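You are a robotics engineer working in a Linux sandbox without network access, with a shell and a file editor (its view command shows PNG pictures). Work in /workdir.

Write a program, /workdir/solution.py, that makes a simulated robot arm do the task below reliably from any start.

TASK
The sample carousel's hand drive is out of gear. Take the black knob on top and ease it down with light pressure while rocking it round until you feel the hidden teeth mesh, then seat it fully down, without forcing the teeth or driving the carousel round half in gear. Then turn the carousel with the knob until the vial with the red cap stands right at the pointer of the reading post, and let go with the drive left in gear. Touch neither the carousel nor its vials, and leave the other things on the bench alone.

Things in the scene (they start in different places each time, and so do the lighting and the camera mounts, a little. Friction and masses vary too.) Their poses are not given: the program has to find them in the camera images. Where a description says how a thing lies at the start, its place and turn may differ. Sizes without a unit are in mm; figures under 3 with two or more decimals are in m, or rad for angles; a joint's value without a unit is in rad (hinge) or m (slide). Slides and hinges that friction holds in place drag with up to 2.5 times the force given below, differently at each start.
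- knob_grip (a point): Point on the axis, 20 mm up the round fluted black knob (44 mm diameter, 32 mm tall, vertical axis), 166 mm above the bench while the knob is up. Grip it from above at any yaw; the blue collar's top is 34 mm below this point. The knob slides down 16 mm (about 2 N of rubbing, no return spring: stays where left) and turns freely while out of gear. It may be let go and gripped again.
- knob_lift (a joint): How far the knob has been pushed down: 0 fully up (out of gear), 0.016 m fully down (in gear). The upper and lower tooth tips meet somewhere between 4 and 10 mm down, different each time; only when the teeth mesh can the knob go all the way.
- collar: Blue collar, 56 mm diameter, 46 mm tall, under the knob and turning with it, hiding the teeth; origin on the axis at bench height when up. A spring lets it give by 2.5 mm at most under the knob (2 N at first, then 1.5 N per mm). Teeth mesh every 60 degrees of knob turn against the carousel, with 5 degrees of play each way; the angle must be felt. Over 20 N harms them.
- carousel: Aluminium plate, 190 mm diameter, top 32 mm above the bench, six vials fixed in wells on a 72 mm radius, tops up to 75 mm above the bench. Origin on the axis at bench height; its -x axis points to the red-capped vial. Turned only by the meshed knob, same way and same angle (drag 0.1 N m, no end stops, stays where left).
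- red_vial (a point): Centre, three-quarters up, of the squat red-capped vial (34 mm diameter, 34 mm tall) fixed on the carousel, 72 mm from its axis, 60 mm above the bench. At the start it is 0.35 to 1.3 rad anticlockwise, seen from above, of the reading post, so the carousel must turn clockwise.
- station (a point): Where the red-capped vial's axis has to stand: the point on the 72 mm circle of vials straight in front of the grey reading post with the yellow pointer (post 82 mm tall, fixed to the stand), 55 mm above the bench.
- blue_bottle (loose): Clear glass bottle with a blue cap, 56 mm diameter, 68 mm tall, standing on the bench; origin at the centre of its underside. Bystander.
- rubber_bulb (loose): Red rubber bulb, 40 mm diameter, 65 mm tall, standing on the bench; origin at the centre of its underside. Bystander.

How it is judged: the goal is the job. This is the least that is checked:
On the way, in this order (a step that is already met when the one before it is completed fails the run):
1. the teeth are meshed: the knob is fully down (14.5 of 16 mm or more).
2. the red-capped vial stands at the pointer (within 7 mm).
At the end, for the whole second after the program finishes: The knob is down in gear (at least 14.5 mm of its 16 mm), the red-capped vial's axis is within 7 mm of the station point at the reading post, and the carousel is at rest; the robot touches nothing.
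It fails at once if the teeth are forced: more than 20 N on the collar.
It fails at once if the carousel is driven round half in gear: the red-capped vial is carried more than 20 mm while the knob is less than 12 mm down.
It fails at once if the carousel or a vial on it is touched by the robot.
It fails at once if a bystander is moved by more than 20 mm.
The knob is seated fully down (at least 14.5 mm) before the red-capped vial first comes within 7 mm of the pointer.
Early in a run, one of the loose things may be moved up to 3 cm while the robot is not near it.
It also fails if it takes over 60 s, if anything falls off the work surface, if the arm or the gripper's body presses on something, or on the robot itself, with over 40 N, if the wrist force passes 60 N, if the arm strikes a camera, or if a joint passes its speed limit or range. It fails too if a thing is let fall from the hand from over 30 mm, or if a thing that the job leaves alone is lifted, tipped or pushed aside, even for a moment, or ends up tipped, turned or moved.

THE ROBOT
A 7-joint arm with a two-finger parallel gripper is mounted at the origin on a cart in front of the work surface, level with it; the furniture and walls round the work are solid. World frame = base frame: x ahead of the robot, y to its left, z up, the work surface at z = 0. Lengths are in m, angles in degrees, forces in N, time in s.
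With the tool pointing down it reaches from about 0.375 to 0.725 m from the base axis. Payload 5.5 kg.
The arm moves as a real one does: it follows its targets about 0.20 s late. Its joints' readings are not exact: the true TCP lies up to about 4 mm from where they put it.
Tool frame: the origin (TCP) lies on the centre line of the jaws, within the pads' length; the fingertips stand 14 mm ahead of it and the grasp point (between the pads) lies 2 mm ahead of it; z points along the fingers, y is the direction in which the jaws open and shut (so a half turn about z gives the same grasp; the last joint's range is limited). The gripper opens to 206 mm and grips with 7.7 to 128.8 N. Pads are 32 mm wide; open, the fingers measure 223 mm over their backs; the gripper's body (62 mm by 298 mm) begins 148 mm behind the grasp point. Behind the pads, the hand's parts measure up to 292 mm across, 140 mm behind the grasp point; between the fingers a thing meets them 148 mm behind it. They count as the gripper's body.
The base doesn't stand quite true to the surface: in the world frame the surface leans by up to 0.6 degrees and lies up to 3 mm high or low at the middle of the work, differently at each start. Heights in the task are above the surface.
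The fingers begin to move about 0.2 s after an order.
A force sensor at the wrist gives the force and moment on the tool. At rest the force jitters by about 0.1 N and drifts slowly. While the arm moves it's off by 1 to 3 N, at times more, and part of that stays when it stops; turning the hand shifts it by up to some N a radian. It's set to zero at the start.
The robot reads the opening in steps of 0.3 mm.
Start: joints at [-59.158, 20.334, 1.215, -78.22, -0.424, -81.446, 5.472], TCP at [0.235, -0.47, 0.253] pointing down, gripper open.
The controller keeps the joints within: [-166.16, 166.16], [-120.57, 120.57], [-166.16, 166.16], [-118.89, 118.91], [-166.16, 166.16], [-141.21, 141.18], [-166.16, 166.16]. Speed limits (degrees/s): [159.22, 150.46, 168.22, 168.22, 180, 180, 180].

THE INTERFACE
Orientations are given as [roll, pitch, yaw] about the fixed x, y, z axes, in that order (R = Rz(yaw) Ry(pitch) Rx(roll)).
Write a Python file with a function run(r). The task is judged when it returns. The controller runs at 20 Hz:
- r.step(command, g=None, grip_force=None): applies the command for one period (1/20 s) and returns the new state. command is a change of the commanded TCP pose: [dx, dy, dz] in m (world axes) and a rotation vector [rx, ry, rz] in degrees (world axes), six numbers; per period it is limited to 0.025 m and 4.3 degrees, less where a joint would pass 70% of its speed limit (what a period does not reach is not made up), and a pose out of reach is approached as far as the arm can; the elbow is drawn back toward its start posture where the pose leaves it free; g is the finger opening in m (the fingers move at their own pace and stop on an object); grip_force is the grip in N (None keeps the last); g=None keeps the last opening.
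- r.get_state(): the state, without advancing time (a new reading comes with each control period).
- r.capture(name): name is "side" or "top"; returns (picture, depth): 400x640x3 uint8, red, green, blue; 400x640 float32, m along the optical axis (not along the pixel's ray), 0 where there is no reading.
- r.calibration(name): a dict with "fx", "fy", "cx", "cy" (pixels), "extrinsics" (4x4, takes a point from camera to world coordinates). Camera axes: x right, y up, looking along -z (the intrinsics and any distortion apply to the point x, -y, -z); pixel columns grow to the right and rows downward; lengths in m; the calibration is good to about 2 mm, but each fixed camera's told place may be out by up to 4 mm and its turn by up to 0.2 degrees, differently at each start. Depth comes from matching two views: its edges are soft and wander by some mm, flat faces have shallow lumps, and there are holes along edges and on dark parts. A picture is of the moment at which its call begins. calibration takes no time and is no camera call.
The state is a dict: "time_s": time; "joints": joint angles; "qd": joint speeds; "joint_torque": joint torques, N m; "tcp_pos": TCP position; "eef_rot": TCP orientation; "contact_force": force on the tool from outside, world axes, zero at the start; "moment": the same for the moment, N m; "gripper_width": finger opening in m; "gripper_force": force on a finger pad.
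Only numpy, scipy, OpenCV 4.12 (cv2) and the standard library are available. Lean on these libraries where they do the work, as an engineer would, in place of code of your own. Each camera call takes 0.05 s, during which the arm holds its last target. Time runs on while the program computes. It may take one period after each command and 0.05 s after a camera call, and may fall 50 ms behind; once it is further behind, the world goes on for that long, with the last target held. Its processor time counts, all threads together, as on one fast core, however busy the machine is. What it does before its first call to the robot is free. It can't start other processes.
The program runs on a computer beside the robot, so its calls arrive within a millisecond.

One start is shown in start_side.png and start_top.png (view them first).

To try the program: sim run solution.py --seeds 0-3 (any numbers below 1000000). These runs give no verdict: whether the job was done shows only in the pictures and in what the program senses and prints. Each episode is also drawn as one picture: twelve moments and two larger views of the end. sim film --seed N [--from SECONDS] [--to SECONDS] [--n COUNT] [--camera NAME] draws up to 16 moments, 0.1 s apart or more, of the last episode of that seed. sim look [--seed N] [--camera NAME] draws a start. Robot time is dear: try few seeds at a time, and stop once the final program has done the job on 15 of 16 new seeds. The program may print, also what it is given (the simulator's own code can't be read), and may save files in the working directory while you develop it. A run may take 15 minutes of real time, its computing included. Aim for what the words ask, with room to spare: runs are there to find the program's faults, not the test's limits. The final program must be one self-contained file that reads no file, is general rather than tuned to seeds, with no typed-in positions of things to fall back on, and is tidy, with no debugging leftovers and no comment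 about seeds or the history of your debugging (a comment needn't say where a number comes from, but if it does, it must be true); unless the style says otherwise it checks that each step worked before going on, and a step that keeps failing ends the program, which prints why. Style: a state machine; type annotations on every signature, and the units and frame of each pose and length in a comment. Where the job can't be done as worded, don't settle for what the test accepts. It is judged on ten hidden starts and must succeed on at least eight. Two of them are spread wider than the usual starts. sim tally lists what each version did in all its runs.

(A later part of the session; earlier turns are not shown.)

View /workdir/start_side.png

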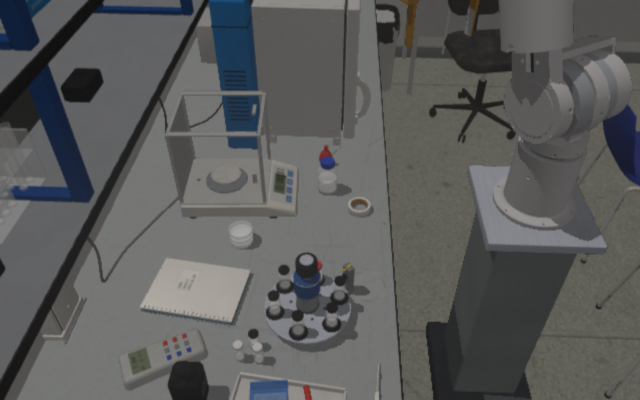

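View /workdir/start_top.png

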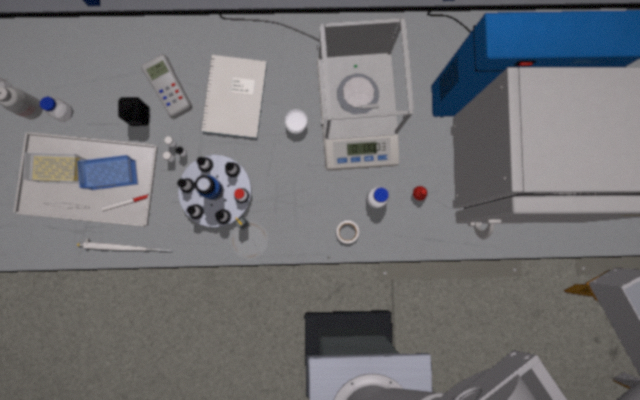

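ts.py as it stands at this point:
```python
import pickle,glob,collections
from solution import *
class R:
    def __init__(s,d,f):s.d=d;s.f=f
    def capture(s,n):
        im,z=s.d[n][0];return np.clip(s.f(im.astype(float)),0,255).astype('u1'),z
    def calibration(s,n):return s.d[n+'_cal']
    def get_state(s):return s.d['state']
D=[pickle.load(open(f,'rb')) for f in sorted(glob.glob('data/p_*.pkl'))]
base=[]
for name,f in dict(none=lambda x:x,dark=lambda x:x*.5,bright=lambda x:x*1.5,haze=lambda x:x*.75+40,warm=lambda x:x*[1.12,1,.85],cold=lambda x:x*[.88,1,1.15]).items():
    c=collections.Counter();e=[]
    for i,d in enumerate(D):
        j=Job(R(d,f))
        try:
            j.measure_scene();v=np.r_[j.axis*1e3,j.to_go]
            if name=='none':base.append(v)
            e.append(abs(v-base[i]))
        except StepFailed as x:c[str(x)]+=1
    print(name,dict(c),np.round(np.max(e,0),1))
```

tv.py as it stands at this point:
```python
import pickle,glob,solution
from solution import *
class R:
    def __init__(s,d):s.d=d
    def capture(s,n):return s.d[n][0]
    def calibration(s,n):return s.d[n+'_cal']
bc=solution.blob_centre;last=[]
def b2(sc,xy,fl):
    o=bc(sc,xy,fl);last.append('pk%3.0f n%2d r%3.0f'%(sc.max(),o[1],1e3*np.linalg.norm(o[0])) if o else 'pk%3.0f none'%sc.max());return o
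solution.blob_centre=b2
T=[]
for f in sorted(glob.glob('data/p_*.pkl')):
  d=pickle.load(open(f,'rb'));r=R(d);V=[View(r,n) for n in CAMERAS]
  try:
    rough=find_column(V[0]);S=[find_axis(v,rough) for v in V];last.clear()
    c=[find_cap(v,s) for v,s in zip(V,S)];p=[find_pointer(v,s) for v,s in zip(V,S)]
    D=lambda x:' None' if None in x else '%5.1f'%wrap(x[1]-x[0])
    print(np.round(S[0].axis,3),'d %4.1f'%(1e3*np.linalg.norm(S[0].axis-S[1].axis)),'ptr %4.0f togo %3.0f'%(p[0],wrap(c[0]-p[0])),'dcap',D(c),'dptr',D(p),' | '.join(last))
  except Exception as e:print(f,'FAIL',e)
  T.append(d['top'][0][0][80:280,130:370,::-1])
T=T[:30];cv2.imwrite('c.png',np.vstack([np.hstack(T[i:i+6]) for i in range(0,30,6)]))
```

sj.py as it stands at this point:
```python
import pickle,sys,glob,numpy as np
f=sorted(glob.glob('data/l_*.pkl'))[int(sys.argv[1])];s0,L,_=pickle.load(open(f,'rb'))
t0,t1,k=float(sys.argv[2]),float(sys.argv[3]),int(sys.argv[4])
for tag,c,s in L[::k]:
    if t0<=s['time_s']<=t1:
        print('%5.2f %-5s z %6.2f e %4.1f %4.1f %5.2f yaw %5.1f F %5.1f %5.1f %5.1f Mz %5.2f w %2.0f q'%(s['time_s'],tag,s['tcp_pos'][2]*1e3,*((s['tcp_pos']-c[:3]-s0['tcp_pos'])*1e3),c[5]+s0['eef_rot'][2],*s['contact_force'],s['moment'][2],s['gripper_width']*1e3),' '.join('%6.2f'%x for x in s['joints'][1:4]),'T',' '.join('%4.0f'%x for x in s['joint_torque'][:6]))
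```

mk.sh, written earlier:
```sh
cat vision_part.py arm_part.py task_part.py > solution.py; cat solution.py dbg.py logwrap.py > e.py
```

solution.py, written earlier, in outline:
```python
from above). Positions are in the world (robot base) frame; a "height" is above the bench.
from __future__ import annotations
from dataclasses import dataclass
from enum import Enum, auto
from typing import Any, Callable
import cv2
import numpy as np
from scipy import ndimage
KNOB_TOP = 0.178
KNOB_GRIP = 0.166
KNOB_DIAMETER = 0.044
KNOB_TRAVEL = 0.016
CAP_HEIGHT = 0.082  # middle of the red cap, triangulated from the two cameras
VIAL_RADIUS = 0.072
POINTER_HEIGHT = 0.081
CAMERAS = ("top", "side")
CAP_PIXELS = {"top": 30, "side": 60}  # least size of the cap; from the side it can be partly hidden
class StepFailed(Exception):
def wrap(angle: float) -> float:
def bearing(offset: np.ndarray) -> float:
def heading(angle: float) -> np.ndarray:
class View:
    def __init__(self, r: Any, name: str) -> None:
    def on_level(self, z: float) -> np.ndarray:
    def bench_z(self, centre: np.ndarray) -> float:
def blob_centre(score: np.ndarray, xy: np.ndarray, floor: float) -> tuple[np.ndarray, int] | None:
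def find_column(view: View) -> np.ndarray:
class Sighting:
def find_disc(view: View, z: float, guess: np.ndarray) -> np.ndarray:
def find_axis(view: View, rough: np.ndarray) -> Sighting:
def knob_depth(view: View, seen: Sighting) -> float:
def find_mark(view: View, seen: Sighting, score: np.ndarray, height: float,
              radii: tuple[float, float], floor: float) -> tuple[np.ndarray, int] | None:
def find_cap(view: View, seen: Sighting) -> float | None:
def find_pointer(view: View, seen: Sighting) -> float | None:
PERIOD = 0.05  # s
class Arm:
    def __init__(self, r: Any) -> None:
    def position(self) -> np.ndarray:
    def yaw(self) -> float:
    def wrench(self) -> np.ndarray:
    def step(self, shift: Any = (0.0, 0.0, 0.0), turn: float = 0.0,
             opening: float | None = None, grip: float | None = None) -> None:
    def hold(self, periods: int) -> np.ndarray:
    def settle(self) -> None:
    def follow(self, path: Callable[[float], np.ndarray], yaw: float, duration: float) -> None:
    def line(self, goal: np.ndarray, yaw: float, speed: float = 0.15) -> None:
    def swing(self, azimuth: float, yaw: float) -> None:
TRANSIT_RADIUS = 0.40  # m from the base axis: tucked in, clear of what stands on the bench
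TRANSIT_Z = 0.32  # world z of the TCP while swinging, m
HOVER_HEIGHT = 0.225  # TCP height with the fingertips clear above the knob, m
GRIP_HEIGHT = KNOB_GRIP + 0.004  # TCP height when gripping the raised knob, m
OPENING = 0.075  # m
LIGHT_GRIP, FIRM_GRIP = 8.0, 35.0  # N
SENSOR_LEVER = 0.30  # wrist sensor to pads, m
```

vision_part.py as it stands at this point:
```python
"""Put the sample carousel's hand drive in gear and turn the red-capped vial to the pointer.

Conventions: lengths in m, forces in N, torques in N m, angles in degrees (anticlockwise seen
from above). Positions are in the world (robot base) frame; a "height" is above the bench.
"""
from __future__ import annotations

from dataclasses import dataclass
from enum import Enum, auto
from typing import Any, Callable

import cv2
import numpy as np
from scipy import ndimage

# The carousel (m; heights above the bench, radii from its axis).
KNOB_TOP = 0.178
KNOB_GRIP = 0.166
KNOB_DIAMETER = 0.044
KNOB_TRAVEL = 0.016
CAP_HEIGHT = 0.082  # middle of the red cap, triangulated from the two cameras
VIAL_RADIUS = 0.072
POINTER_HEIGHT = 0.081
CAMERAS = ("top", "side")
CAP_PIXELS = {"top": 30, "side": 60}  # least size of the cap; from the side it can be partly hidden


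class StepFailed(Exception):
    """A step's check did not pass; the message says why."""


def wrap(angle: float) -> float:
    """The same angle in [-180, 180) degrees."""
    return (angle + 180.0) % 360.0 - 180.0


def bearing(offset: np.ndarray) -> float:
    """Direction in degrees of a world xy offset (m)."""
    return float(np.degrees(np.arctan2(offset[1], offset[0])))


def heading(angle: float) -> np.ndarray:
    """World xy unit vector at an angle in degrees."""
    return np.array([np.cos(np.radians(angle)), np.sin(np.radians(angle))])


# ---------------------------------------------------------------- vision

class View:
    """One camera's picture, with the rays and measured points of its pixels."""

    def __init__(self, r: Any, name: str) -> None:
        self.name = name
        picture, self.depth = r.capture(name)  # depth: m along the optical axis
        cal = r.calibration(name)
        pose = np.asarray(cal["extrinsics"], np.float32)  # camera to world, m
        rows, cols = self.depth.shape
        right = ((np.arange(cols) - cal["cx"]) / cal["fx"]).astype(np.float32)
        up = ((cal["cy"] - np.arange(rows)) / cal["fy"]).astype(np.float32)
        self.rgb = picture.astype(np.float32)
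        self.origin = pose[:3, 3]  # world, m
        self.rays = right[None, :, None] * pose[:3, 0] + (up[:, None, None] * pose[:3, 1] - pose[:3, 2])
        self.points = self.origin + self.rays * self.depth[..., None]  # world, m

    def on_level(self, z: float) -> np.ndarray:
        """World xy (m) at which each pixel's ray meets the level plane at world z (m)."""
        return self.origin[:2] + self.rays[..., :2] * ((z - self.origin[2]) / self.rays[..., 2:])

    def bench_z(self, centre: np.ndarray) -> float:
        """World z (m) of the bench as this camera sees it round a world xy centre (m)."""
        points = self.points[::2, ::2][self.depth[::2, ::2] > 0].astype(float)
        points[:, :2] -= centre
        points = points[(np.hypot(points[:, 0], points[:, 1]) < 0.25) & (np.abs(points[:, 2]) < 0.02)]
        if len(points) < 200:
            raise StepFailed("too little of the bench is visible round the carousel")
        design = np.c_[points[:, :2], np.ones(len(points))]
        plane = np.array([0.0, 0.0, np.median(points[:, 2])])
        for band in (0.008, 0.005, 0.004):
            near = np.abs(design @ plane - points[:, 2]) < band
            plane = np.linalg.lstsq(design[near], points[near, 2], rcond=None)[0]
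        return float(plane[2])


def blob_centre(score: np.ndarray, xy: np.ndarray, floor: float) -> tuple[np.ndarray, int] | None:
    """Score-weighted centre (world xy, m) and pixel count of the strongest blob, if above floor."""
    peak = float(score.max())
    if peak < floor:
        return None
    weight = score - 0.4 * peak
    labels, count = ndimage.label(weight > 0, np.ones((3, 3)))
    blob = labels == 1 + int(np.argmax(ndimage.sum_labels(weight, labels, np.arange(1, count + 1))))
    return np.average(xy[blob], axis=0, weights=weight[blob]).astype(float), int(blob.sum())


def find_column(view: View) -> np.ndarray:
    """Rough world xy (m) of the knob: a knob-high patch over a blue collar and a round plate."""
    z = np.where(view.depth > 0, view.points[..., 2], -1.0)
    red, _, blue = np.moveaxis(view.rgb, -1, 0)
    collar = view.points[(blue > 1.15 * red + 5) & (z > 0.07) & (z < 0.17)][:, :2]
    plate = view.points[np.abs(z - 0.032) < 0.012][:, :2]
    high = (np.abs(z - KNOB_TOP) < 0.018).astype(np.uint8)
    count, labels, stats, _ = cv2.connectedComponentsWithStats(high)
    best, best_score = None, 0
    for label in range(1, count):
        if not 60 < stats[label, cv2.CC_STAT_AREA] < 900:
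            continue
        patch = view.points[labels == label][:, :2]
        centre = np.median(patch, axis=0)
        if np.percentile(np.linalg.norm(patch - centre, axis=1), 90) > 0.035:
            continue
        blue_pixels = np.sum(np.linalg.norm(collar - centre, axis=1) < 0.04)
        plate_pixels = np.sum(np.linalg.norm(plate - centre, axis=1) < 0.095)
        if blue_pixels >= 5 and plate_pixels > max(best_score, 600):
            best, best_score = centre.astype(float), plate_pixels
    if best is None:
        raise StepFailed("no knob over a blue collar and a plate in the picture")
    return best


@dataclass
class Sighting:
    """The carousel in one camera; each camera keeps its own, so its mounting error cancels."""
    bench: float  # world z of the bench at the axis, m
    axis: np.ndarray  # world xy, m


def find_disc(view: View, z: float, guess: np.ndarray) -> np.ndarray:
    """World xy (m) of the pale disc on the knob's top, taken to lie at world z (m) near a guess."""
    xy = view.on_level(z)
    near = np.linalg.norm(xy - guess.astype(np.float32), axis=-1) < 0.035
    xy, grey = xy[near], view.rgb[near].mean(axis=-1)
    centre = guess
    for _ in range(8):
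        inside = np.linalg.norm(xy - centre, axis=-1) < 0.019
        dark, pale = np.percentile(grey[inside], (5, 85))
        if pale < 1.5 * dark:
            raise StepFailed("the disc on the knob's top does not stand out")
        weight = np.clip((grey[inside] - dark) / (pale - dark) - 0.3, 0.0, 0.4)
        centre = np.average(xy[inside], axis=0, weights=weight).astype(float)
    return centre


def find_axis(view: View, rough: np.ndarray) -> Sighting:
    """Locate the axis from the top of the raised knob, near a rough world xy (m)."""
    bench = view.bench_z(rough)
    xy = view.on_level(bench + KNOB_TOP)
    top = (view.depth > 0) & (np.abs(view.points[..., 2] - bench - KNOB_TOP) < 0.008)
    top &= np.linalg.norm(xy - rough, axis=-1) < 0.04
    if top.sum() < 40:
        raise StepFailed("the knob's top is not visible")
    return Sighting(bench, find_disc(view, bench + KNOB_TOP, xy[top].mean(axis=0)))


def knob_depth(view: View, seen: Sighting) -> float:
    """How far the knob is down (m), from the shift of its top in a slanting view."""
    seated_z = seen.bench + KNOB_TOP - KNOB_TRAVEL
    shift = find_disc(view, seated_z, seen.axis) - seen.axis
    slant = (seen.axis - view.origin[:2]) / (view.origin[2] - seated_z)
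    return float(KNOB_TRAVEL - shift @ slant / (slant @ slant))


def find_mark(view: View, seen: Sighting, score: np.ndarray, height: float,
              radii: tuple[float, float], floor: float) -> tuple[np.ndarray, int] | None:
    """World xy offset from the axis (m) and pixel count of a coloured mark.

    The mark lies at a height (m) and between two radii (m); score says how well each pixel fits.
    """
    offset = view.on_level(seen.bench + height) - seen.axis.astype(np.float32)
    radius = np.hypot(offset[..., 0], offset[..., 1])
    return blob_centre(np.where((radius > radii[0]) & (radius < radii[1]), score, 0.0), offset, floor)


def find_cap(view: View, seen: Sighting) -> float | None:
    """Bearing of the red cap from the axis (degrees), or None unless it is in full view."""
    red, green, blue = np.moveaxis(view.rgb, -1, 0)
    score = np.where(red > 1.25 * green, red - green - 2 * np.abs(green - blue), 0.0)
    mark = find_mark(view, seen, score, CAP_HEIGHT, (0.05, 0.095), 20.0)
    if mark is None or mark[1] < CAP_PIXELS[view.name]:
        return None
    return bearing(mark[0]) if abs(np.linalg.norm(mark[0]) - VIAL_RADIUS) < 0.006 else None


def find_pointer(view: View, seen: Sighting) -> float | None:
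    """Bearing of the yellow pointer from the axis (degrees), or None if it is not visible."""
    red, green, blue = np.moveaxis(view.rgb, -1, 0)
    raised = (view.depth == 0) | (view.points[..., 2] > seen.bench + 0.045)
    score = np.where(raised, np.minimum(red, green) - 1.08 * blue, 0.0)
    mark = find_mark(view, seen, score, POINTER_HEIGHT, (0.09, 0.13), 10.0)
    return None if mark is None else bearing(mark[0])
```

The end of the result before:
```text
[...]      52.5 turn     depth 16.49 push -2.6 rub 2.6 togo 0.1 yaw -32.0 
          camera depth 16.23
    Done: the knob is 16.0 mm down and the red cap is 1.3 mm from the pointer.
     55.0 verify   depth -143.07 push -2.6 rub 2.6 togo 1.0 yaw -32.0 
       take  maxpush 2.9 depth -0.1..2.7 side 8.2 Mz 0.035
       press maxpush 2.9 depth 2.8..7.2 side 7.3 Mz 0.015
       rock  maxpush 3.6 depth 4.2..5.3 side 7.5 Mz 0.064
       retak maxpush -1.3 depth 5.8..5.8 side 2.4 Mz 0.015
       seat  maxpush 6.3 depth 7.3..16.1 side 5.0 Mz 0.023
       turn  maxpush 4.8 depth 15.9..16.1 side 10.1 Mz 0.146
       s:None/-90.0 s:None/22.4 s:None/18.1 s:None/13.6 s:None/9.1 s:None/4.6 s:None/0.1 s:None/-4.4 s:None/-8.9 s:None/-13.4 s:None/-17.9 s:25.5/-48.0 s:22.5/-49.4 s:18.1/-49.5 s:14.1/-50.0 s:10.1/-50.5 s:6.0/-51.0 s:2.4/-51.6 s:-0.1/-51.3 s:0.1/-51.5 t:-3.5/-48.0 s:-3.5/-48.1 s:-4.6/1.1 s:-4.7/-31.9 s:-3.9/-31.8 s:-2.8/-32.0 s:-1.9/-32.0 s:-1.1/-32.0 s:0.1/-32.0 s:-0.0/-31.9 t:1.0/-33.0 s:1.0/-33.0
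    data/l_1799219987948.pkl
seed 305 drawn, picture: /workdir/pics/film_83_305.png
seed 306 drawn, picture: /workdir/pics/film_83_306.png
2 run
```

```bash
cd /workdir; cat > tc.py <<'E'
import pickle,glob,solution
from solution import *
class R:
    def __init__(s,p):s.p=p
    def capture(s,n):return s.p[2]
    def calibration(s,n):return s.p[3]
def A(v):
    r,g,b=np.moveaxis(v.rgb,-1,0);return np.where(r>1.25*g,r-g-2*abs(g-b),0)
def B(v):
    r,g,b=np.moveaxis(v.rgb,-1,0);return 100*np.maximum(r-g-1.5*np.maximum(g-b,0),0)/(r+g+10)
def C(v):
    s=B(v);return np.minimum(s,35)
tiles=[];res={k:[] for k in 'ABC'}
for f in sorted(glob.glob('data/l_*.pkl'))[6:]:
    s0,L,P=pickle.load(open(f,'rb'));V=[View(R(p),p[0]) for p in P]
    rough=find_column(V[0]);S={v.name:find_axis(v,rough) for v in V[:2]}
    ts=np.array([l[2]['time_s'] for l in L]);k=next(i for i in range(2,len(P)) if P[i][0]=='top')
    out=f[-10:-4]
    for nm,fn in zip('ABC',(A,B,C)):
        def m(i):
            o=find_mark(V[i],S[V[i].name],fn(V[i]),CAP_HEIGHT,(.05,.095),10);return (bearing(o[0]),o[1],np.linalg.norm(o[0])*1e3,fn(V[i]).max()) if o else (np.nan,0,0,0)
        t=m(k);h=m(k-1);s=m(k+1);d=[wrap(h[0]-t[0]),wrap(s[0]-t[0])];res[nm].append(d)
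        out+=' | %s hand %5.1f n%3d free %5.1f n%3d r%.0f top n%3d'%(nm,d[0],h[1],d[1],s[1],s[2],t[1])
    print(out)
    for i in(k-1,k+1):
        o=np.linalg.norm(V[i].on_level(S['side'].bench+CAP_HEIGHT)-S['side'].axis-.072*heading(t[0]),axis=-1);v,u=np.unravel_index(o.argmin(),o.shape)
        tiles.append(cv2.resize(P[i][2][0][v-20:v+20,u-20:u+20,::-1],(200,200),interpolation=0))
for k,v in res.items():print(k,np.nanmean(v,0),np.nanstd(v,0),np.nanmax(np.abs(v),0))
t=tiles[-12:];cv2.imwrite('a.png',np.vstack([np.hstack(t[0::2]),np.hstack(t[1::2])]))
E
python tc.py
```

View /workdir/a.png

```text
212772 | A hand  -2.1 n 98 free  -0.8 n 87 r71 top n 81 | B hand  -2.0 n 89 free  -1.8 n 90 r71 top n 81 | C hand  -1.9 n100 free  -1.8 n 95 r71 top n 96
215415 | A hand   0.7 n 90 free   0.7 n 89 r73 top n 89 | B hand   0.4 n 95 free   0.4 n 95 r73 top n 87 | C hand   0.2 n100 free   0.2 n 99 r73 top n101
236435 | A hand  -0.2 n 99 free  -0.2 n 99 r73 top n 83 | B hand   0.2 n103 free   0.2 n102 r73 top n 80 | C hand   0.1 n109 free   0.1 n108 r73 top n 99
301241 | A hand  -0.2 n 98 free   0.4 n 96 r71 top n 81 | B hand   0.0 n111 free   0.2 n107 r72 top n 81 | C hand   0.2 n116 free   0.3 n110 r72 top n 92
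303874 | A hand   1.0 n 83 free   1.6 n 92 r73 top n 86 | B hand   1.0 n 93 free   1.6 n 95 r73 top n 86 | C hand   1.0 n 93 free   1.6 n 95 r73 top n 95
307010 | A hand  -0.4 n117 free   0.5 n109 r73 top n 83 | B hand  -0.3 n112 free  -0.1 n114 r73 top n 78 | C hand  -0.2 n124 free  -0.1 n123 r73 top n 88
321036 | A hand  -1.1 n109 free  -1.1 n110 r72 top n 86 | B hand  -1.1 n111 free  -1.1 n111 r72 top n 80 | C hand  -1.0 n115 free  -1.0 n114 r72 top n103
351920 | A hand  -0.5 n 83 free   0.3 n 91 r72 top n 92 | B hand  -1.0 n 81 free  -0.2 n 97 r72 top n 93 | C hand  -1.1 n 89 free  -0.3 n101 r72 top n106
376719 | A hand   0.0 n104 free   0.7 n 93 r72 top n 92 | B hand   0.2 n102 free   0.5 n105 r72 top n 89 | C hand   0.2 n113 free   0.6 n114 r72 top n 99
498082 | A hand   0.2 n 88 free  -1.6 n 97 r71 top n 75 | B hand  -0.7 n 90 free  -1.3 n 88 r71 top n 63 | C hand  -0.7 n 97 free  -1.2 n 97 r71 top n 84
510702 | A hand   0.2 n106 free   1.2 n106 r73 top n 86 | B hand   0.4 n104 free   0.9 n114 r72 top n 87 | C hand   0.4 n109 free   1.0 n124 r72 top n 97
511460 | A hand  -0.2 n100 free  -0.2 n 98 r72 top n 81 | B hand   0.4 n 97 free   0.6 n100 r72 top n 82 | C hand   0.7 n110 free   0.8 n113 r72 top n104
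514397 | A hand  -1.3 n100 free   0.1 n 96 r73 top n 84 | B hand  -1.4 n 98 free  -0.6 n 97 r73 top n 82 | C hand  -1.4 n 98 free  -0.7 n101 r73 top n 97
556205 | A hand  -2.1 n 76 free  -0.1 n 80 r72 top n 93 | B hand  -1.9 n 75 free  -1.1 n 83 r72 top n 96 | C hand  -2.0 n 78 free  -1.2 n 89 r71 top n112
556641 | A hand   1.1 n 84 free  -1.4 n 79 r73 top n 81 | B hand   0.4 n 82 free  -0.8 n 81 r73 top n 80 | C hand   0.4 n 84 free  -0.5 n 81 r73 top n 87
662898 | A hand   0.1 n106 free   1.1 n103 r73 top n 81 | B hand   0.3 n106 free   0.9 n113 r73 top n 84 | C hand   0.5 n113 free   0.9 n124 r72 top n 95
718211 | A hand   0.0 n105 free   1.0 n103 r73 top n 82 | B hand   0.2 n104 free   0.8 n112 r72 top n 87 | C hand   0.4 n112 free   0.9 n123 r72 top n 96
762439 | A hand  53.3 n 84 free  -0.4 n 98 r73 top n 84 | B hand  52.7 n 79 free  -0.2 n100 r73 top n 80 | C hand  52.8 n 90 free  -0.2 n109 r73 top n 94
836715 | A hand  -1.9 n 98 free  -0.8 n 91 r71 top n 81 | B hand  -1.8 n 90 free  -1.8 n 88 r72 top n 79 | C hand  -1.9 n100 free  -1.9 n100 r72 top n 96
928526 | A hand   0.1 n107 free   1.1 n101 r73 top n 83 | B hand   0.3 n105 free   0.9 n114 r73 top n 86 | C hand   0.4 n111 free   0.9 n123 r72 top n 97
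090941 | A hand   0.1 n109 free   1.1 n105 r73 top n 84 | B hand   0.3 n105 free   0.8 n113 r72 top n 85 | C hand   0.4 n110 free   0.9 n122 r72 top n 96
948095 | A hand  -2.1 n 75 free   0.6 n 81 r72 top n 86 | B hand  -1.1 n 85 free  -0.4 n 83 r73 top n 86 | C hand  -1.0 n 92 free  -0.6 n 89 r73 top n103
987948 | A hand   3.6 n 80 free   0.0 n 93 r72 top n 81 | B hand   1.0 n 93 free  -0.5 n 97 r72 top n 81 | C hand   0.4 n 97 free  -0.7 n101 r72 top n 94
A [2.10707566 0.17429898] [10.98445118  0.85574044] [53.30181623  1.59545948]
B [ 2.02897751 -0.09763088] [10.84744982  0.90521529] [52.73700458  1.80740046]
C [ 2.0256807  -0.08225993] [10.85541283  0.92409247] [52.77411124  1.86033223]
```

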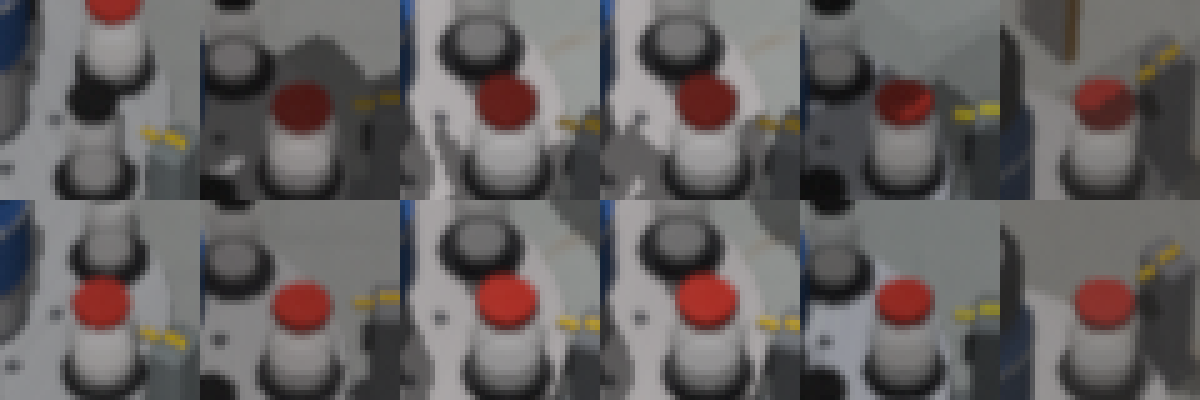

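```bash
cd /workdir; python - <<'E'
s=open('vision_part.py').read()
a='''    score = np.where(red > 1.25 * green, red - green - 2 * np.abs(green - blue), 0.0)
    mark = find_mark(view, seen, score, CAP_HEIGHT, (0.05, 0.095), 20.0)
'''
assert a in s
s=s.replace(a,'''    # A capped colour ratio, so that a shadow across the cap does not shift its centre.
    redness = (red - green - 1.5 * np.maximum(green - blue, 0.0)) / (red + green + 10.0)
    mark = find_mark(view, seen, np.clip(redness, 0.0, 0.35), CAP_HEIGHT, (0.05, 0.095), 0.12)
''').replace('"side": 60}','"side": 65}')
open('vision_part.py','w').write(s)
E
sh mk.sh; python ts.py; python tv.py | cut -c1-110
python - <<'E'
import pickle,glob
exec(open('/workdir/tc.py').read().split('def A')[0])
# consistency of (yaw - cap bearing) while driving, over all logged side pictures
for f in sorted(glob.glob('/workdir/data/l_*.pkl'))[6:]:
    s0,L,P=pickle.load(open(f,'rb'));V=[View(R(p),p[0]) for p in P[:2]];S=find_axis(V[1],find_column(V[0]))
    ts=np.array([l[2]['time_s'] for l in L]);o=[];n=0
    for p in P[2:]:
        if p[0]=='top':break
        st=L[np.abs(ts-p[1]).argmin()][2]
        if st['gripper_width']>.046:continue
        c=find_cap(View(R(p),'side'),S)
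        if c is None:n+=1
        else:o.append(wrap(st['eef_rot'][2]-c))
    if o:print(n,np.round(np.array(o)-o[-1],1))
E
```

```text
none {} [0. 0. 0.]
dark {} [0. 0. 0.]
bright {} [0.  0.  0.1]
haze {} [0.  0.  0.6]
warm {} [0.  0.  0.2]
cold {} [0.  0.  0.4]
[0.624 0.288] d  4.9 ptr  151 togo  66 dcap  -1.1 dptr   0.2 pk  0 n102 r 72 | pk  0 n91 r 71 | pk 71 n17 r111
[0.597 0.299] d  0.5 ptr -176 togo  33 dcap  -1.5 dptr  -0.5 pk  0 n98 r 71 | pk  0 n91 r 71 | pk 74 n21 r110 
[0.527 0.363] d  9.1 ptr -144 togo  39 dcap  None dptr   0.6 pk  0 n101 r 72 | pk  0 n34 r 74 | pk 86 n23 r109
[0.618 0.239] d  2.0 ptr  147 togo  56 dcap  -2.0 dptr   0.1 pk  0 n102 r 72 | pk  0 n90 r 71 | pk 65 n19 r109
[0.529 0.304] d  6.8 ptr  162 togo  47 dcap  -0.1 dptr   0.6 pk  0 n107 r 73 | pk  0 n87 r 72 | pk 69 n18 r109
[0.59  0.382] d  0.8 ptr  163 togo  31 dcap  -1.2 dptr   0.5 pk  0 n98 r 72 | pk  0 n109 r 72 | pk 69 n17 r109
[0.593 0.365] d 11.1 ptr  179 togo  52 dcap   0.1 dptr   0.5 pk  0 n101 r 71 | pk  0 n98 r 71 | pk 69 n19 r109
[0.562 0.312] d  3.7 ptr -173 togo  51 dcap   0.0 dptr  -0.3 pk  0 n104 r 72 | pk  0 n90 r 71 | pk 64 n19 r107
[0.563 0.293] d  6.2 ptr -161 togo  50 dcap  -1.9 dptr   0.2 pk  0 n105 r 72 | pk  0 n66 r 73 | pk 67 n14 r111
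[0.593 0.368] d  4.7 ptr  159 togo  64 dcap  -0.4 dptr   0.6 pk  0 n102 r 72 | pk  0 n101 r 72 | pk 62 n22 r10
[0.534 0.394] d  0.9 ptr  167 togo  49 dcap  -0.7 dptr   0.7 pk  0 n94 r 72 | pk  0 n104 r 72 | pk 86 n22 r110
[0.572 0.227] d  3.2 ptr -178 togo  54 dcap  -0.7 dptr   0.2 pk  0 n110 r 71 | pk  0 n82 r 70 | pk 72 n22 r108
[0.589 0.401] d 13.2 ptr -173 togo  37 dcap  -0.2 dptr   0.7 pk  0 n98 r 73 | pk  0 n109 r 72 | pk 71 n15 r113
[0.544 0.194] d  1.9 ptr -166 togo  37 dcap  -0.4 dptr   0.5 pk  0 n115 r 72 | pk  0 n78 r 71 | pk 58 n14 r109
[0.59  0.248] d  6.7 ptr  166 togo  44 dcap  -1.6 dptr  -0.6 pk  0 n105 r 72 | pk  0 n85 r 71 | pk 67 n18 r110
[0.563 0.373] d  4.4 ptr  180 togo  30 dcap  -1.8 dptr  -0.5 pk  0 n93 r 72 | pk  0 n103 r 70 | pk 66 n18 r110
[0.593 0.301] d  2.6 ptr -174 togo  47 dcap  -0.4 dptr   0.6 pk  0 n106 r 72 | pk  0 n93 r 71 | pk 66 n20 r107
[0.605 0.362] d  7.2 ptr -172 togo  48 dcap  -0.3 dptr  -0.1 pk  0 n84 r 72 | pk  0 n105 r 71 | pk 56 n18 r108
[0.566 0.279] d  2.7 ptr -171 togo  57 dcap  -0.2 dptr   0.9 pk  0 n107 r 72 | pk  0 n79 r 72 | pk 53 n19 r107
[0.522 0.286] d  8.6 ptr  154 togo  34 dcap  -1.3 dptr  -0.2 pk  0 n104 r 71 | pk  0 n101 r 71 | pk 70 n26 r10
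[0.533 0.401] d  2.9 ptr -161 togo  23 dcap  -0.9 dptr   0.2 pk  0 n82 r 73 | pk  0 n103 r 72 | pk 47 n17 r110
[0.555 0.29 ] d  6.9 ptr -164 togo  54 dcap  -2.0 dptr   0.1 pk  0 n104 r 72 | pk  0 n68 r 73 | pk 60 n21 r107
[0.55  0.239] d  1.0 ptr  166 togo  42 dcap  -1.3 dptr   0.1 pk  0 n94 r 71 | pk  0 n80 r 70 | pk 45 n21 r108 
[0.592 0.264] d  3.9 ptr -158 togo  50 dcap  None dptr   0.3 pk  0 n103 r 72 | pk  0 n58 r 73 | pk 68 n20 r109
[0.626 0.315] d  4.5 ptr  163 togo  37 dcap  -1.1 dptr   0.1 pk  0 n100 r 72 | pk  0 n97 r 71 | pk 53 n17 r109
[0.607 0.234] d  3.3 ptr  154 togo  44 dcap  -1.1 dptr   0.4 pk  0 n105 r 72 | pk  0 n83 r 71 | pk 70 n21 r108
[0.526 0.319] d  2.5 ptr -158 togo  51 dcap  None dptr   0.5 pk  0 n105 r 73 | pk  0 n51 r 74 | pk 66 n18 r109
[0.597 0.261] d  5.8 ptr -173 togo  57 dcap  -1.3 dptr   0.1 pk  0 n93 r 72 | pk  0 n83 r 71 | pk 69 n21 r110 
[0.539 0.326] d  6.6 ptr  168 togo  57 dcap  -0.2 dptr   0.2 pk  0 n97 r 72 | pk  0 n93 r 72 | pk 53 n15 r109 
[0.59  0.224] d  8.0 ptr  155 togo  43 dcap  -0.8 dptr   0.3 pk  0 n109 r 72 | pk  0 n92 r 72 | pk 71 n22 r108
0 [-0.7 -0.7 -0.6 -0.5 -1.6 -0.3  0. ]
2 [ 1.5  0.3 -0.4 -0.1 -1.5 -0.2  0. ]
0 [ 2.   1.7  1.7  0.2  1.6  1.7  1.6  1.  -0.7  0.5  0.4  0.   0. ]
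0 [ 1.7  1.6 -0.3  0.9  0.8  0.6  0.7  0. ]
0 [ 2.   1.5  1.3  1.3 -0.1  1.1  0.8  0.7  0.4  0. ]
0 [ 0.4  1.3  1.2  1.1  1.2 -0.3  1.   0.8  0.5  0. ]
0 [ 2.1  0.8  0.2 -1.4  0.3  0.1  0.2  0.2 -1.3  0.1  0. ]
3 [ 1.2 -0.4 -1.4 -0.7 -2.  -2.1 -0.6 -0.3  0. ]
0 [ 1.5 -0.3  1.   0.8  0.9  0.9 -0.9  0.3 -0.1  0. ]
0 [-0.8 -0.6 -0.6 -0.5 -1.6 -0.3 -0.1  0. ]
0 [ 1.1  1.   1.2  1.3 -0.   1.3  1.2  1.1  1.  -0.4 -0.4  0.8  0.3  0. ]
0 [ 0.8  0.7  1.  -0.4  0.8  1.1  1.   1.  -0.4 -0.3  0.7  0.4  0. ]
2 [ 1.   1.5  1.6  1.2 -0.3  1.1  1.2  1.3  1.3  0. ]
0 [-0.7 -0.3 -0.3 -0.1 -1.3  0.2  0.3  0.4  0.3 -0.9  0. ]
0 [1.2 1.4 1.5 1.5 1.4 0. ]
0 [ 1.1  1.1  1.2  1.4 -0.1  1.3  1.3  1.3  1.1 -0.3  1.1  0.6  0.4  0. ]
0 [2.2 2.3 2.1 0.9 2.4 2.5 2.5 2.4 1.  2.3 2.2 2.  1.5 0. ]
0 [ 0.4  0.5 -1.   0.6  0.8  0.9  1.1  0. ]
0 [ 1.1 -0.2  1.3  1.2  1.2  1.2 -0.3  1.   1.1  0.9  0.9 -0.5  0.4  0. ]
0 [1.4 1.8 1.6 1.9 0.6 0.6 1.9 1.9 1.8 0.4 0.3 1.7 1.3 0.8 0. ]
0 [ 1.1  0.9 -0.2  1.2  1.1  1.1  1.   0. ]
9 [ 1.4  1.2  0.   0.3 -1.1 -1.3  0.1  0. ]
```

```bash
cd /workdir; sim run solution.py --seeds 305-306 | grep -v -e printed -e drawn; sim run solution.py --seeds 400-407 | grep -v -e printed -e drawn;  sim run solution.py --seeds 408-415 | grep -v -e printed; sim tally | tail -2; python -m pyflakes solution.py 2>&1 | head; awk 'length>115' solution.py
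```

```text
seed 305: ran (33.54 s, 0.09 s of it while the program computed)
  peaks (forces smoothed over 0.04 s; joint_speed as a share of its limit): {'wrist_N': 11.1, 'joint_speed': 0.4}
    Done: the knob is 15.9 mm down and the red cap is 1.1 mm from the pointer.
seed 306: ran (40.93 s, 0.13 s of it while the program computed)
  peaks (forces smoothed over 0.04 s; joint_speed as a share of its limit): {'wrist_N': 15.22, 'joint_speed': 0.4}
    Done: the knob is 16.0 mm down and the red cap is 1.0 mm from the pointer.
2 run
seed 400: ran (35.03 s, 0.07 s of it while the program computed)
  peaks (forces smoothed over 0.04 s; joint_speed as a share of its limit): {'wrist_N': 15.55, 'joint_speed': 0.4}
    Done: the knob is 16.0 mm down and the red cap is 0.4 mm from the pointer.
seed 401: ran (39.88 s, 0.08 s of it while the program computed)
  peaks (forces smoothed over 0.04 s; joint_speed as a share of its limit): {'wrist_N': 13.14, 'joint_speed': 0.4}
    Done: the knob is 16.0 mm down and the red cap is 0.7 mm from the pointer.
seed 402: ran (38.13 s, 0.07 s of it while the program computed)
  peaks (forces smoothed over 0.04 s; joint_speed as a share of its limit): {'wrist_N': 16.97, 'joint_speed': 0.4}
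    Done: the knob is 15.8 mm down and the red cap is 0.5 mm from the pointer.
seed 403: ran (38.63 s, 0.07 s of it while the program computed)
  peaks (forces smoothed over 0.04 s; joint_speed as a share of its limit): {'wrist_N': 14.2, 'joint_speed': 0.4}
    Done: the knob is 16.0 mm down and the red cap is 1.0 mm from the pointer.
seed 404: ran (34.75 s, 0.15 s of it while the program computed)
  peaks (forces smoothed over 0.04 s; joint_speed as a share of its limit): {'wrist_N': 18.24, 'joint_speed': 0.4}
    Done: the knob is 16.0 mm down and the red cap is 1.5 mm from the pointer.
seed 405: ran (37.42 s, 0.12 s of it while the program computed)
  peaks (forces smoothed over 0.04 s; joint_speed as a share of its limit): {'wrist_N': 19.79, 'joint_speed': 0.4}
    Done: the knob is 16.0 mm down and the red cap is 1.1 mm from the pointer.
seed 406: ran (40.09 s, 0.09 s of it while the program computed)
  peaks (forces smoothed over 0.04 s; joint_speed as a share of its limit): {'wrist_N': 10.86, 'joint_speed': 0.4}
    Done: the knob is 16.0 mm down and the red cap is 0.9 mm from the pointer.
seed 407: ran (33.17 s, 0.07 s of it while the program computed)
  peaks (forces smoothed over 0.04 s; joint_speed as a share of its limit): {'wrist_N': 12.39, 'joint_speed': 0.4}
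    Done: the knob is 16.0 mm down and the red cap is 1.4 mm from the pointer.
8 run
seed 408: ran (36.84 s, 0.09 s of it while the program computed)
  peaks (forces smoothed over 0.04 s; joint_speed as a share of its limit): {'wrist_N': 12.78, 'joint_speed': 0.4}
    Done: the knob is 16.0 mm down and the red cap is 0.3 mm from the pointer.
seed 409: ran (33.43 s, 0.08 s of it while the program computed)
  peaks (forces smoothed over 0.04 s; joint_speed as a share of its limit): {'wrist_N': 11.01, 'joint_speed': 0.4}
    Done: the knob is 15.9 mm down and the red cap is 0.0 mm from the pointer.
seed 410: ran (36.58 s, 0.08 s of it while the program computed)
  peaks (forces smoothed over 0.04 s; joint_speed as a share of its limit): {'wrist_N': 12.74, 'joint_speed': 0.4}
    Done: the knob is 16.0 mm down and the red cap is 1.2 mm from the pointer.
seed 411: ran (50.14 s, 0.09 s of it while the program computed)
  peaks (forces smoothed over 0.04 s; joint_speed as a share of its limit): {'wrist_N': 15.05, 'joint_speed': 0.4}
    Done: the knob is 16.0 mm down and the red cap is 0.3 mm from the pointer.
seed 412: ran (38.41 s, 0.11 s of it while the program computed)
  peaks (forces smoothed over 0.04 s; joint_speed as a share of its limit): {'wrist_N': 12.18, 'joint_speed': 0.4}
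    Done: the knob is 16.0 mm down and the red cap is 0.7 mm from the pointer.
seed 413: ran (40.48 s, 0.12 s of it while the program computed)
  peaks (forces smoothed over 0.04 s; joint_speed as a share of its limit): {'wrist_N': 15.63, 'joint_speed': 0.4}
    Done: the knob is 16.0 mm down and the red cap is 0.0 mm from the pointer.
seed 414: ran (36.63 s, 0.07 s of it while the program computed)
  peaks (forces smoothed over 0.04 s; joint_speed as a share of its limit): {'wrist_N': 10.59, 'joint_speed': 0.4}
    Done: the knob is 16.0 mm down and the red cap is 0.1 mm from the pointer.
seed 415: ran (39.64 s, 0.09 s of it while the program computed)
  peaks (forces smoothed over 0.04 s; joint_speed as a share of its limit): {'wrist_N': 13.64, 'joint_speed': 0.4}
    Done: the knob is 16.0 mm down and the red cap is 1.5 mm from the pointer.
seed 408 drawn, picture: /workdir/pics/film_101_408.png
seed 409 drawn, picture: /workdir/pics/film_101_409.png
seed 410 drawn, picture: /workdir/pics/film_101_410.png
seed 411 drawn, picture: /workdir/pics/film_101_411.png
seed 412 drawn, picture: /workdir/pics/film_101_412.png
seed 413 drawn, picture: /workdir/pics/film_101_413.png
seed 414 drawn, picture: /workdir/pics/film_101_414.png
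seed 415 drawn, picture: /workdir/pics/film_101_415.png
8 run
version 16, e.py: 2 runs, on seeds 305-306; peak wrist force 15 N, highest fall 0 mm, largest shift of a thing to be left alone 2 mm
version 17, solution.py as it stands: 18 runs, on seeds 305-306,400-415; peak wrist force 20 N, highest fall 0 mm, largest shift of a thing to be left alone 2 mm
```

```bash
cd /workdir; sim run e.py --seeds 411 | grep -v drawn; sim run e.py --seeds 405 | grep -v drawn; python - <<'E'
import pickle,glob,numpy as np
s0,L,_=pickle.load(open(sorted(glob.glob('data/l_*.pkl'))[-1],'rb'))
F=np.array([l[2]['contact_force'] for l in L]);n=np.linalg.norm(F,axis=1)
for i in np.argsort(-n)[:4]:print(L[i][0],round(L[i][2]['time_s'],2),F[i].round(1),L[i][2]['gripper_width'])
E
```

View /workdir/pics/film_101_411.png

```text
seed 411: ran (39.82 s, 0.17 s of it while the program computed)
  peaks (forces smoothed over 0.04 s; joint_speed as a share of its limit): {'wrist_N': 14.52, 'joint_speed': 0.4}
  printed:
      8.1 approach depth 0.06 push -0.2 rub 0.0 togo 58.0 yaw 40.0 
     12.5 take     depth 2.66 push -0.1 rub 3.0 togo 58.0 yaw -50.0 (array([ 3.8, -1.4]), array([0.585, 0.32 ]), -170)
     13.2 press    depth 5.56 push 3.1 rub 3.0 togo 58.0 yaw -50.0 
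     18.9 rock     depth 7.79 push -3.0 rub 3.0 togo 58.0 yaw -9.2 
     22.6 retake   depth 7.68 push -2.1 rub 3.0 togo 58.0 yaw -90.0 
     23.0 press    depth 8.61 push 0.3 rub 3.0 togo 58.0 yaw -90.0 
     26.1 seat     depth 16.82 push -2.8 rub 3.0 togo 58.0 yaw -90.0 
     35.7 turn     depth 16.33 push -2.9 rub 3.0 togo 0.0 yaw -48.4 
     35.7 turn     depth 16.33 push -2.9 rub 3.0 togo 0.0 yaw -48.4 
          camera depth 16.00
    Done: the knob is 16.0 mm down and the red cap is 0.3 mm from the pointer.
     38.3 verify   depth -155.75 push -3.2 rub 3.0 togo 0.2 yaw -48.4 
       take  maxpush 3.2 depth -0.0..2.7 side 6.6 Mz 0.029
       press maxpush 3.1 depth 2.9..8.6 side 6.1 Mz 0.022
       rock  maxpush 3.9 depth 5.7..7.1 side 5.1 Mz 0.116
       retak maxpush -2.1 depth 7.7..7.7 side 1.7 Mz 0.003
       seat  maxpush 6.5 depth 8.8..16.2 side 4.6 Mz 0.031
       turn  maxpush 4.7 depth 15.9..16.0 side 10.9 Mz 0.226
       s:None/-90.0 s:None/5.8 s:50.1/-48.9 s:45.6/-48.9 s:41.0/-48.8 s:36.2/-48.6 s:31.5/-48.3 s:26.7/-48.0 s:22.1/-47.9 s:17.6/-47.9 s:13.0/-47.8 s:8.8/-48.1 s:4.5/-48.3 s:1.1/-48.4 s:0.0/-48.4 s:0.0/-48.3 t:0.7/-49.2 s:-0.3/-48.2
    data/l_1799220676313.pkl
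1 run
seed 405: ran (37.61 s, 0.16 s of it while the program computed)
  peaks (forces smoothed over 0.04 s; joint_speed as a share of its limit): {'wrist_N': 19.8, 'joint_speed': 0.4}
  printed:
      7.8 approach depth -0.21 push -0.1 rub 0.0 togo 50.4 yaw 40.0 
     12.4 take     depth 2.51 push 0.1 rub 2.6 togo 50.4 yaw -50.0 (array([1.5, 2.9]), array([0.549, 0.298]), -145)
     14.2 press    depth 9.00 push 3.0 rub 2.6 togo 50.4 yaw -50.0 
     18.7 rock     depth 11.24 push -2.7 rub 2.6 togo 50.4 yaw -18.2 
     22.2 retake   depth 10.82 push -2.9 rub 2.6 togo 50.4 yaw -90.0 
     22.7 press    depth 12.06 push 0.5 rub 2.6 togo 50.4 yaw -90.0 
     24.8 seat     depth 16.89 push -2.2 rub 2.6 togo 50.4 yaw -90.0 
     33.7 turn     depth 16.25 push -2.7 rub 2.6 togo -0.3 yaw -50.2 
     33.7 turn     depth 16.25 push -2.7 rub 2.6 togo -0.3 yaw -50.2 
          camera depth 16.02
    Done: the knob is 16.0 mm down and the red cap is 1.1 mm from the pointer.
     36.1 verify   depth -150.20 push -2.5 rub 2.6 togo 0.9 yaw -50.2 
       take  maxpush 2.7 depth 0.1..2.5 side 10.4 Mz 0.036
       press maxpush 3.0 depth 2.7..12.1 side 8.8 Mz 0.031
       rock  maxpush 3.9 depth 9.1..10.2 side 7.8 Mz 0.067
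       retak maxpush -2.9 depth 10.8..10.8 side 3.1 Mz 0.006
       seat  maxpush 7.0 depth 12.2..16.2 side 3.7 Mz 0.024
       turn  maxpush 4.7 depth 16.0..16.1 side 6.8 Mz 0.126
       s:None/-90.0 s:None/-1.9 s:None/-6.5 s:None/-11.0 s:None/-15.5 s:30.8/-50.7 s:26.7/-51.2 s:21.7/-50.7 s:17.0/-50.5 s:12.4/-50.4 s:7.7/-50.2 s:3.2/-50.2 s:-0.3/-49.8 s:-0.3/-49.7 t:1.5/-51.7 s:0.2/-50.4
    data/l_1799220755190.pkl
1 run
take 10.91 [ 15.   10.5 -10.5] 0.04606999999999999
take 10.96 [ 13.4   9.6 -12.7] 0.045257
take 10.86 [16.1 11.7 -1. ] 0.04878
take 11.01 [13.2  9.4 -8.8] 0.045528
```

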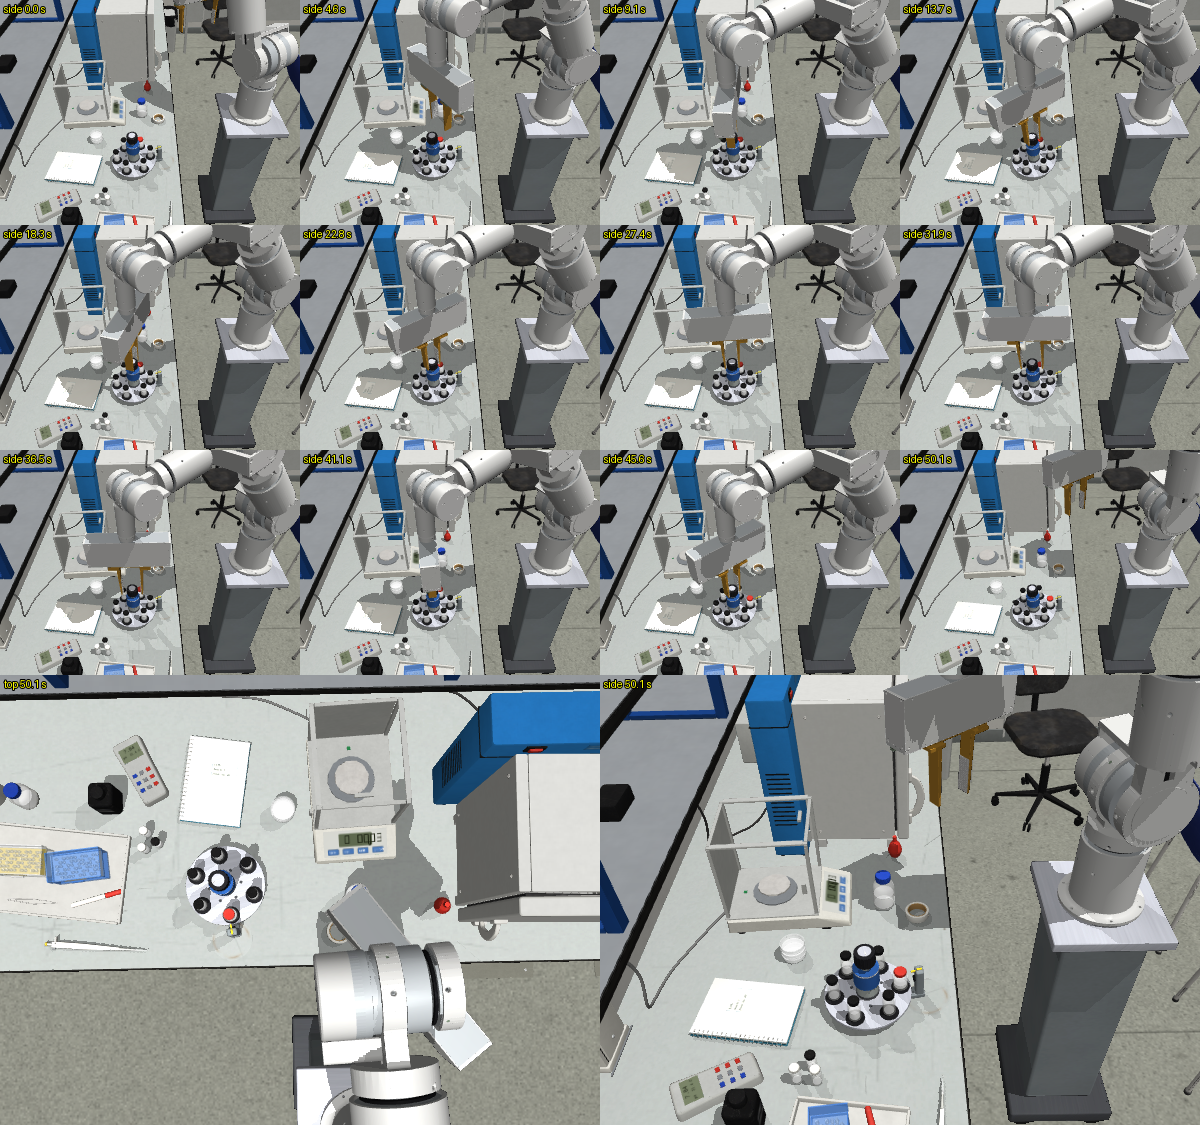

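```bash
cd /workdir; python sj.py -2 12.4 19 4 | cut -c1-90; python - <<'E'
import pickle,glob,numpy as np
for f in sorted(glob.glob('/workdir/data/l_*.pkl'))[6:]:
    s0,L,_=pickle.load(open(f,'rb'))
    g=lambda t:np.array([l[2]['moment'][2] for l in L if l[0]==t and l[2]['gripper_force']>20])
    r=g('rock');t=g('turn');z=np.median(g('press'))
    if len(r):print('tips med %.3f p95 %.3f | drive med %.3f'%(-np.median(r-z),-np.percentile(r-z,5),np.median(t-np.median(g('seat')))))
E
```

```text
12.46 take  z 161.88 e -0.1 -0.3  1.78 yaw -50.0 F   2.2   4.1   3.0 Mz -0.03 w 43 q  40.9
12.66 press z 161.09 e -0.2 -0.3  1.72 yaw -50.0 F   1.9   3.9   3.0 Mz -0.03 w 43 q  40.9
12.86 press z 160.37 e -0.2 -0.3  1.72 yaw -50.0 F   1.8   4.0   3.0 Mz -0.03 w 43 q  40.8
13.06 press z 159.62 e -0.2 -0.3  1.69 yaw -50.0 F   1.4   3.6   3.3 Mz -0.02 w 43 q  40.8
13.26 rock  z 158.59 e -0.1 -0.4  1.20 yaw -50.0 F   0.9   4.0   6.3 Mz -0.02 w 43 q  40.7
13.46 rock  z 158.31 e -0.1 -0.3  0.86 yaw -49.5 F   0.5   3.7   6.9 Mz -0.05 w 43 q  40.7
13.66 rock  z 158.29 e -0.1 -0.3  0.78 yaw -48.6 F   0.4   3.7   6.4 Mz -0.08 w 43 q  40.6
13.86 rock  z 158.31 e -0.1 -0.3  0.76 yaw -47.2 F   0.5   4.0   5.7 Mz -0.08 w 43 q  40.5
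14.06 rock  z 158.30 e -0.1 -0.3  0.76 yaw -45.3 F   0.2   4.0   5.5 Mz -0.08 w 43 q  40.4
14.26 rock  z 158.30 e -0.1 -0.4  0.76 yaw -43.3 F   0.3   3.9   6.2 Mz -0.09 w 43 q  40.3
14.46 rock  z 158.30 e -0.2 -0.3  0.74 yaw -41.3 F   0.6   3.5   5.9 Mz -0.08 w 43 q  40.2
14.66 rock  z 158.29 e -0.2 -0.3  0.74 yaw -41.3 F   0.6   3.7   5.6 Mz -0.08 w 43 q  40.1
14.86 rock  z 158.30 e -0.2 -0.3  0.76 yaw -40.3 F   0.7   3.5   5.4 Mz -0.05 w 43 q  40.1
15.06 rock  z 158.29 e -0.2 -0.3  0.73 yaw -38.3 F   0.4   3.8   5.6 Mz -0.10 w 43 q  40.1
15.26 rock  z 158.29 e -0.2 -0.3  0.74 yaw -36.3 F   0.4   3.8   5.8 Mz -0.09 w 43 q  40.0
15.46 rock  z 158.29 e -0.2 -0.4  0.73 yaw -34.3 F   0.5   3.2   5.6 Mz -0.10 w 43 q  39.9
15.66 rock  z 158.28 e -0.2 -0.3  0.74 yaw -32.3 F   0.2   3.4   5.7 Mz -0.09 w 43 q  39.8
15.86 rock  z 158.28 e -0.1 -0.4  0.75 yaw -30.3 F   0.4   3.5   5.9 Mz -0.10 w 43 q  39.7
16.06 rock  z 158.28 e -0.1 -0.4  0.74 yaw -28.3 F   0.3   3.2   5.8 Mz -0.10 w 43 q  39.7
16.26 rock  z 158.29 e -0.2 -0.3  0.74 yaw -29.3 F   0.8   3.0   5.6 Mz -0.09 w 43 q  39.6
16.46 rock  z 158.29 e -0.2 -0.3  0.75 yaw -27.3 F   0.8   3.2   5.5 Mz -0.10 w 43 q  39.6
16.66 rock  z 158.25 e -0.1 -0.4  0.71 yaw -25.3 F   0.3   4.1   6.3 Mz -0.10 w 43 q  39.6
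16.86 rock  z 158.26 e -0.1 -0.3  0.73 yaw -23.3 F   0.6   3.2   5.5 Mz -0.11 w 43 q  39.6
17.06 rock  z 158.26 e -0.1 -0.4  0.75 yaw -21.3 F   0.6   2.8   5.8 Mz -0.11 w 43 q  39.5
17.26 rock  z 158.26 e -0.1 -0.4  0.74 yaw -19.3 F   0.3   2.8   5.6 Mz -0.12 w 43 q  39.5
17.46 rock  z 158.26 e -0.1 -0.4  0.76 yaw -17.3 F   0.2   2.8   6.0 Mz -0.12 w 43 q  39.4
17.66 rock  z 158.25 e -0.1 -0.3  0.74 yaw -17.3 F   0.4   2.8   5.5 Mz -0.12 w 43 q  39.4
17.86 rock  z 158.26 e -0.1 -0.3  0.76 yaw -16.3 F   0.6   2.5   5.7 Mz -0.11 w 43 q  39.4
18.06 rock  z 158.25 e -0.1 -0.3  0.76 yaw -14.3 F   0.2   2.6   5.8 Mz -0.12 w 43 q  39.4
18.26 rock  z 158.24 e -0.1 -0.3  0.78 yaw -12.3 F   0.0   2.5   3.9 Mz -0.11 w 43 q  39.4
18.46 rock  z 157.64 e -0.1 -0.3  0.81 yaw -10.3 F   0.5   2.8   3.0 Mz -0.09 w 43 q  39.4
18.66 rock  z 156.90 e -0.2 -0.3  0.43 yaw  -9.3 F   1.2   3.0   3.3 Mz -0.08 w 43 q  39.4
18.86 rock  z 156.56 e -0.3 -0.5  0.09 yaw  -9.3 F  -1.4  -2.5   0.2 Mz -0.06 w 59 q  39.4
tips med 0.056 p95 0.068 | drive med 0.136
tips med 0.033 p95 0.042 | drive med 0.195
tips med 0.049 p95 0.057 | drive med 0.140
tips med 0.052 p95 0.060 | drive med 0.118
tips med 0.043 p95 0.053 | drive med 0.187
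tips med 0.043 p95 0.055 | drive med 0.178
tips med 0.068 p95 0.076 | drive med 0.160
tips med 0.054 p95 0.062 | drive med 0.136
tips med 0.070 p95 0.078 | drive med 0.143
tips med 0.053 p95 0.060 | drive med 0.146
tips med 0.040 p95 0.054 | drive med 0.176
tips med 0.037 p95 0.062 | drive med 0.258
tips med 0.054 p95 0.069 | drive med 0.117
tips med 0.041 p95 0.052 | drive med 0.147
tips med 0.055 p95 0.068 | drive med 0.114
tips med 0.066 p95 0.085 | drive med 0.142
tips med 0.045 p95 0.067 | drive med -0.035
tips med 0.041 p95 0.054 | drive med 0.185
tips med 0.049 p95 0.074 | drive med 0.135
tips med 0.039 p95 0.052 | drive med 0.064
tips med 0.078 p95 0.103 | drive med 0.095
tips med 0.063 p95 0.073 | drive med 0.152
```

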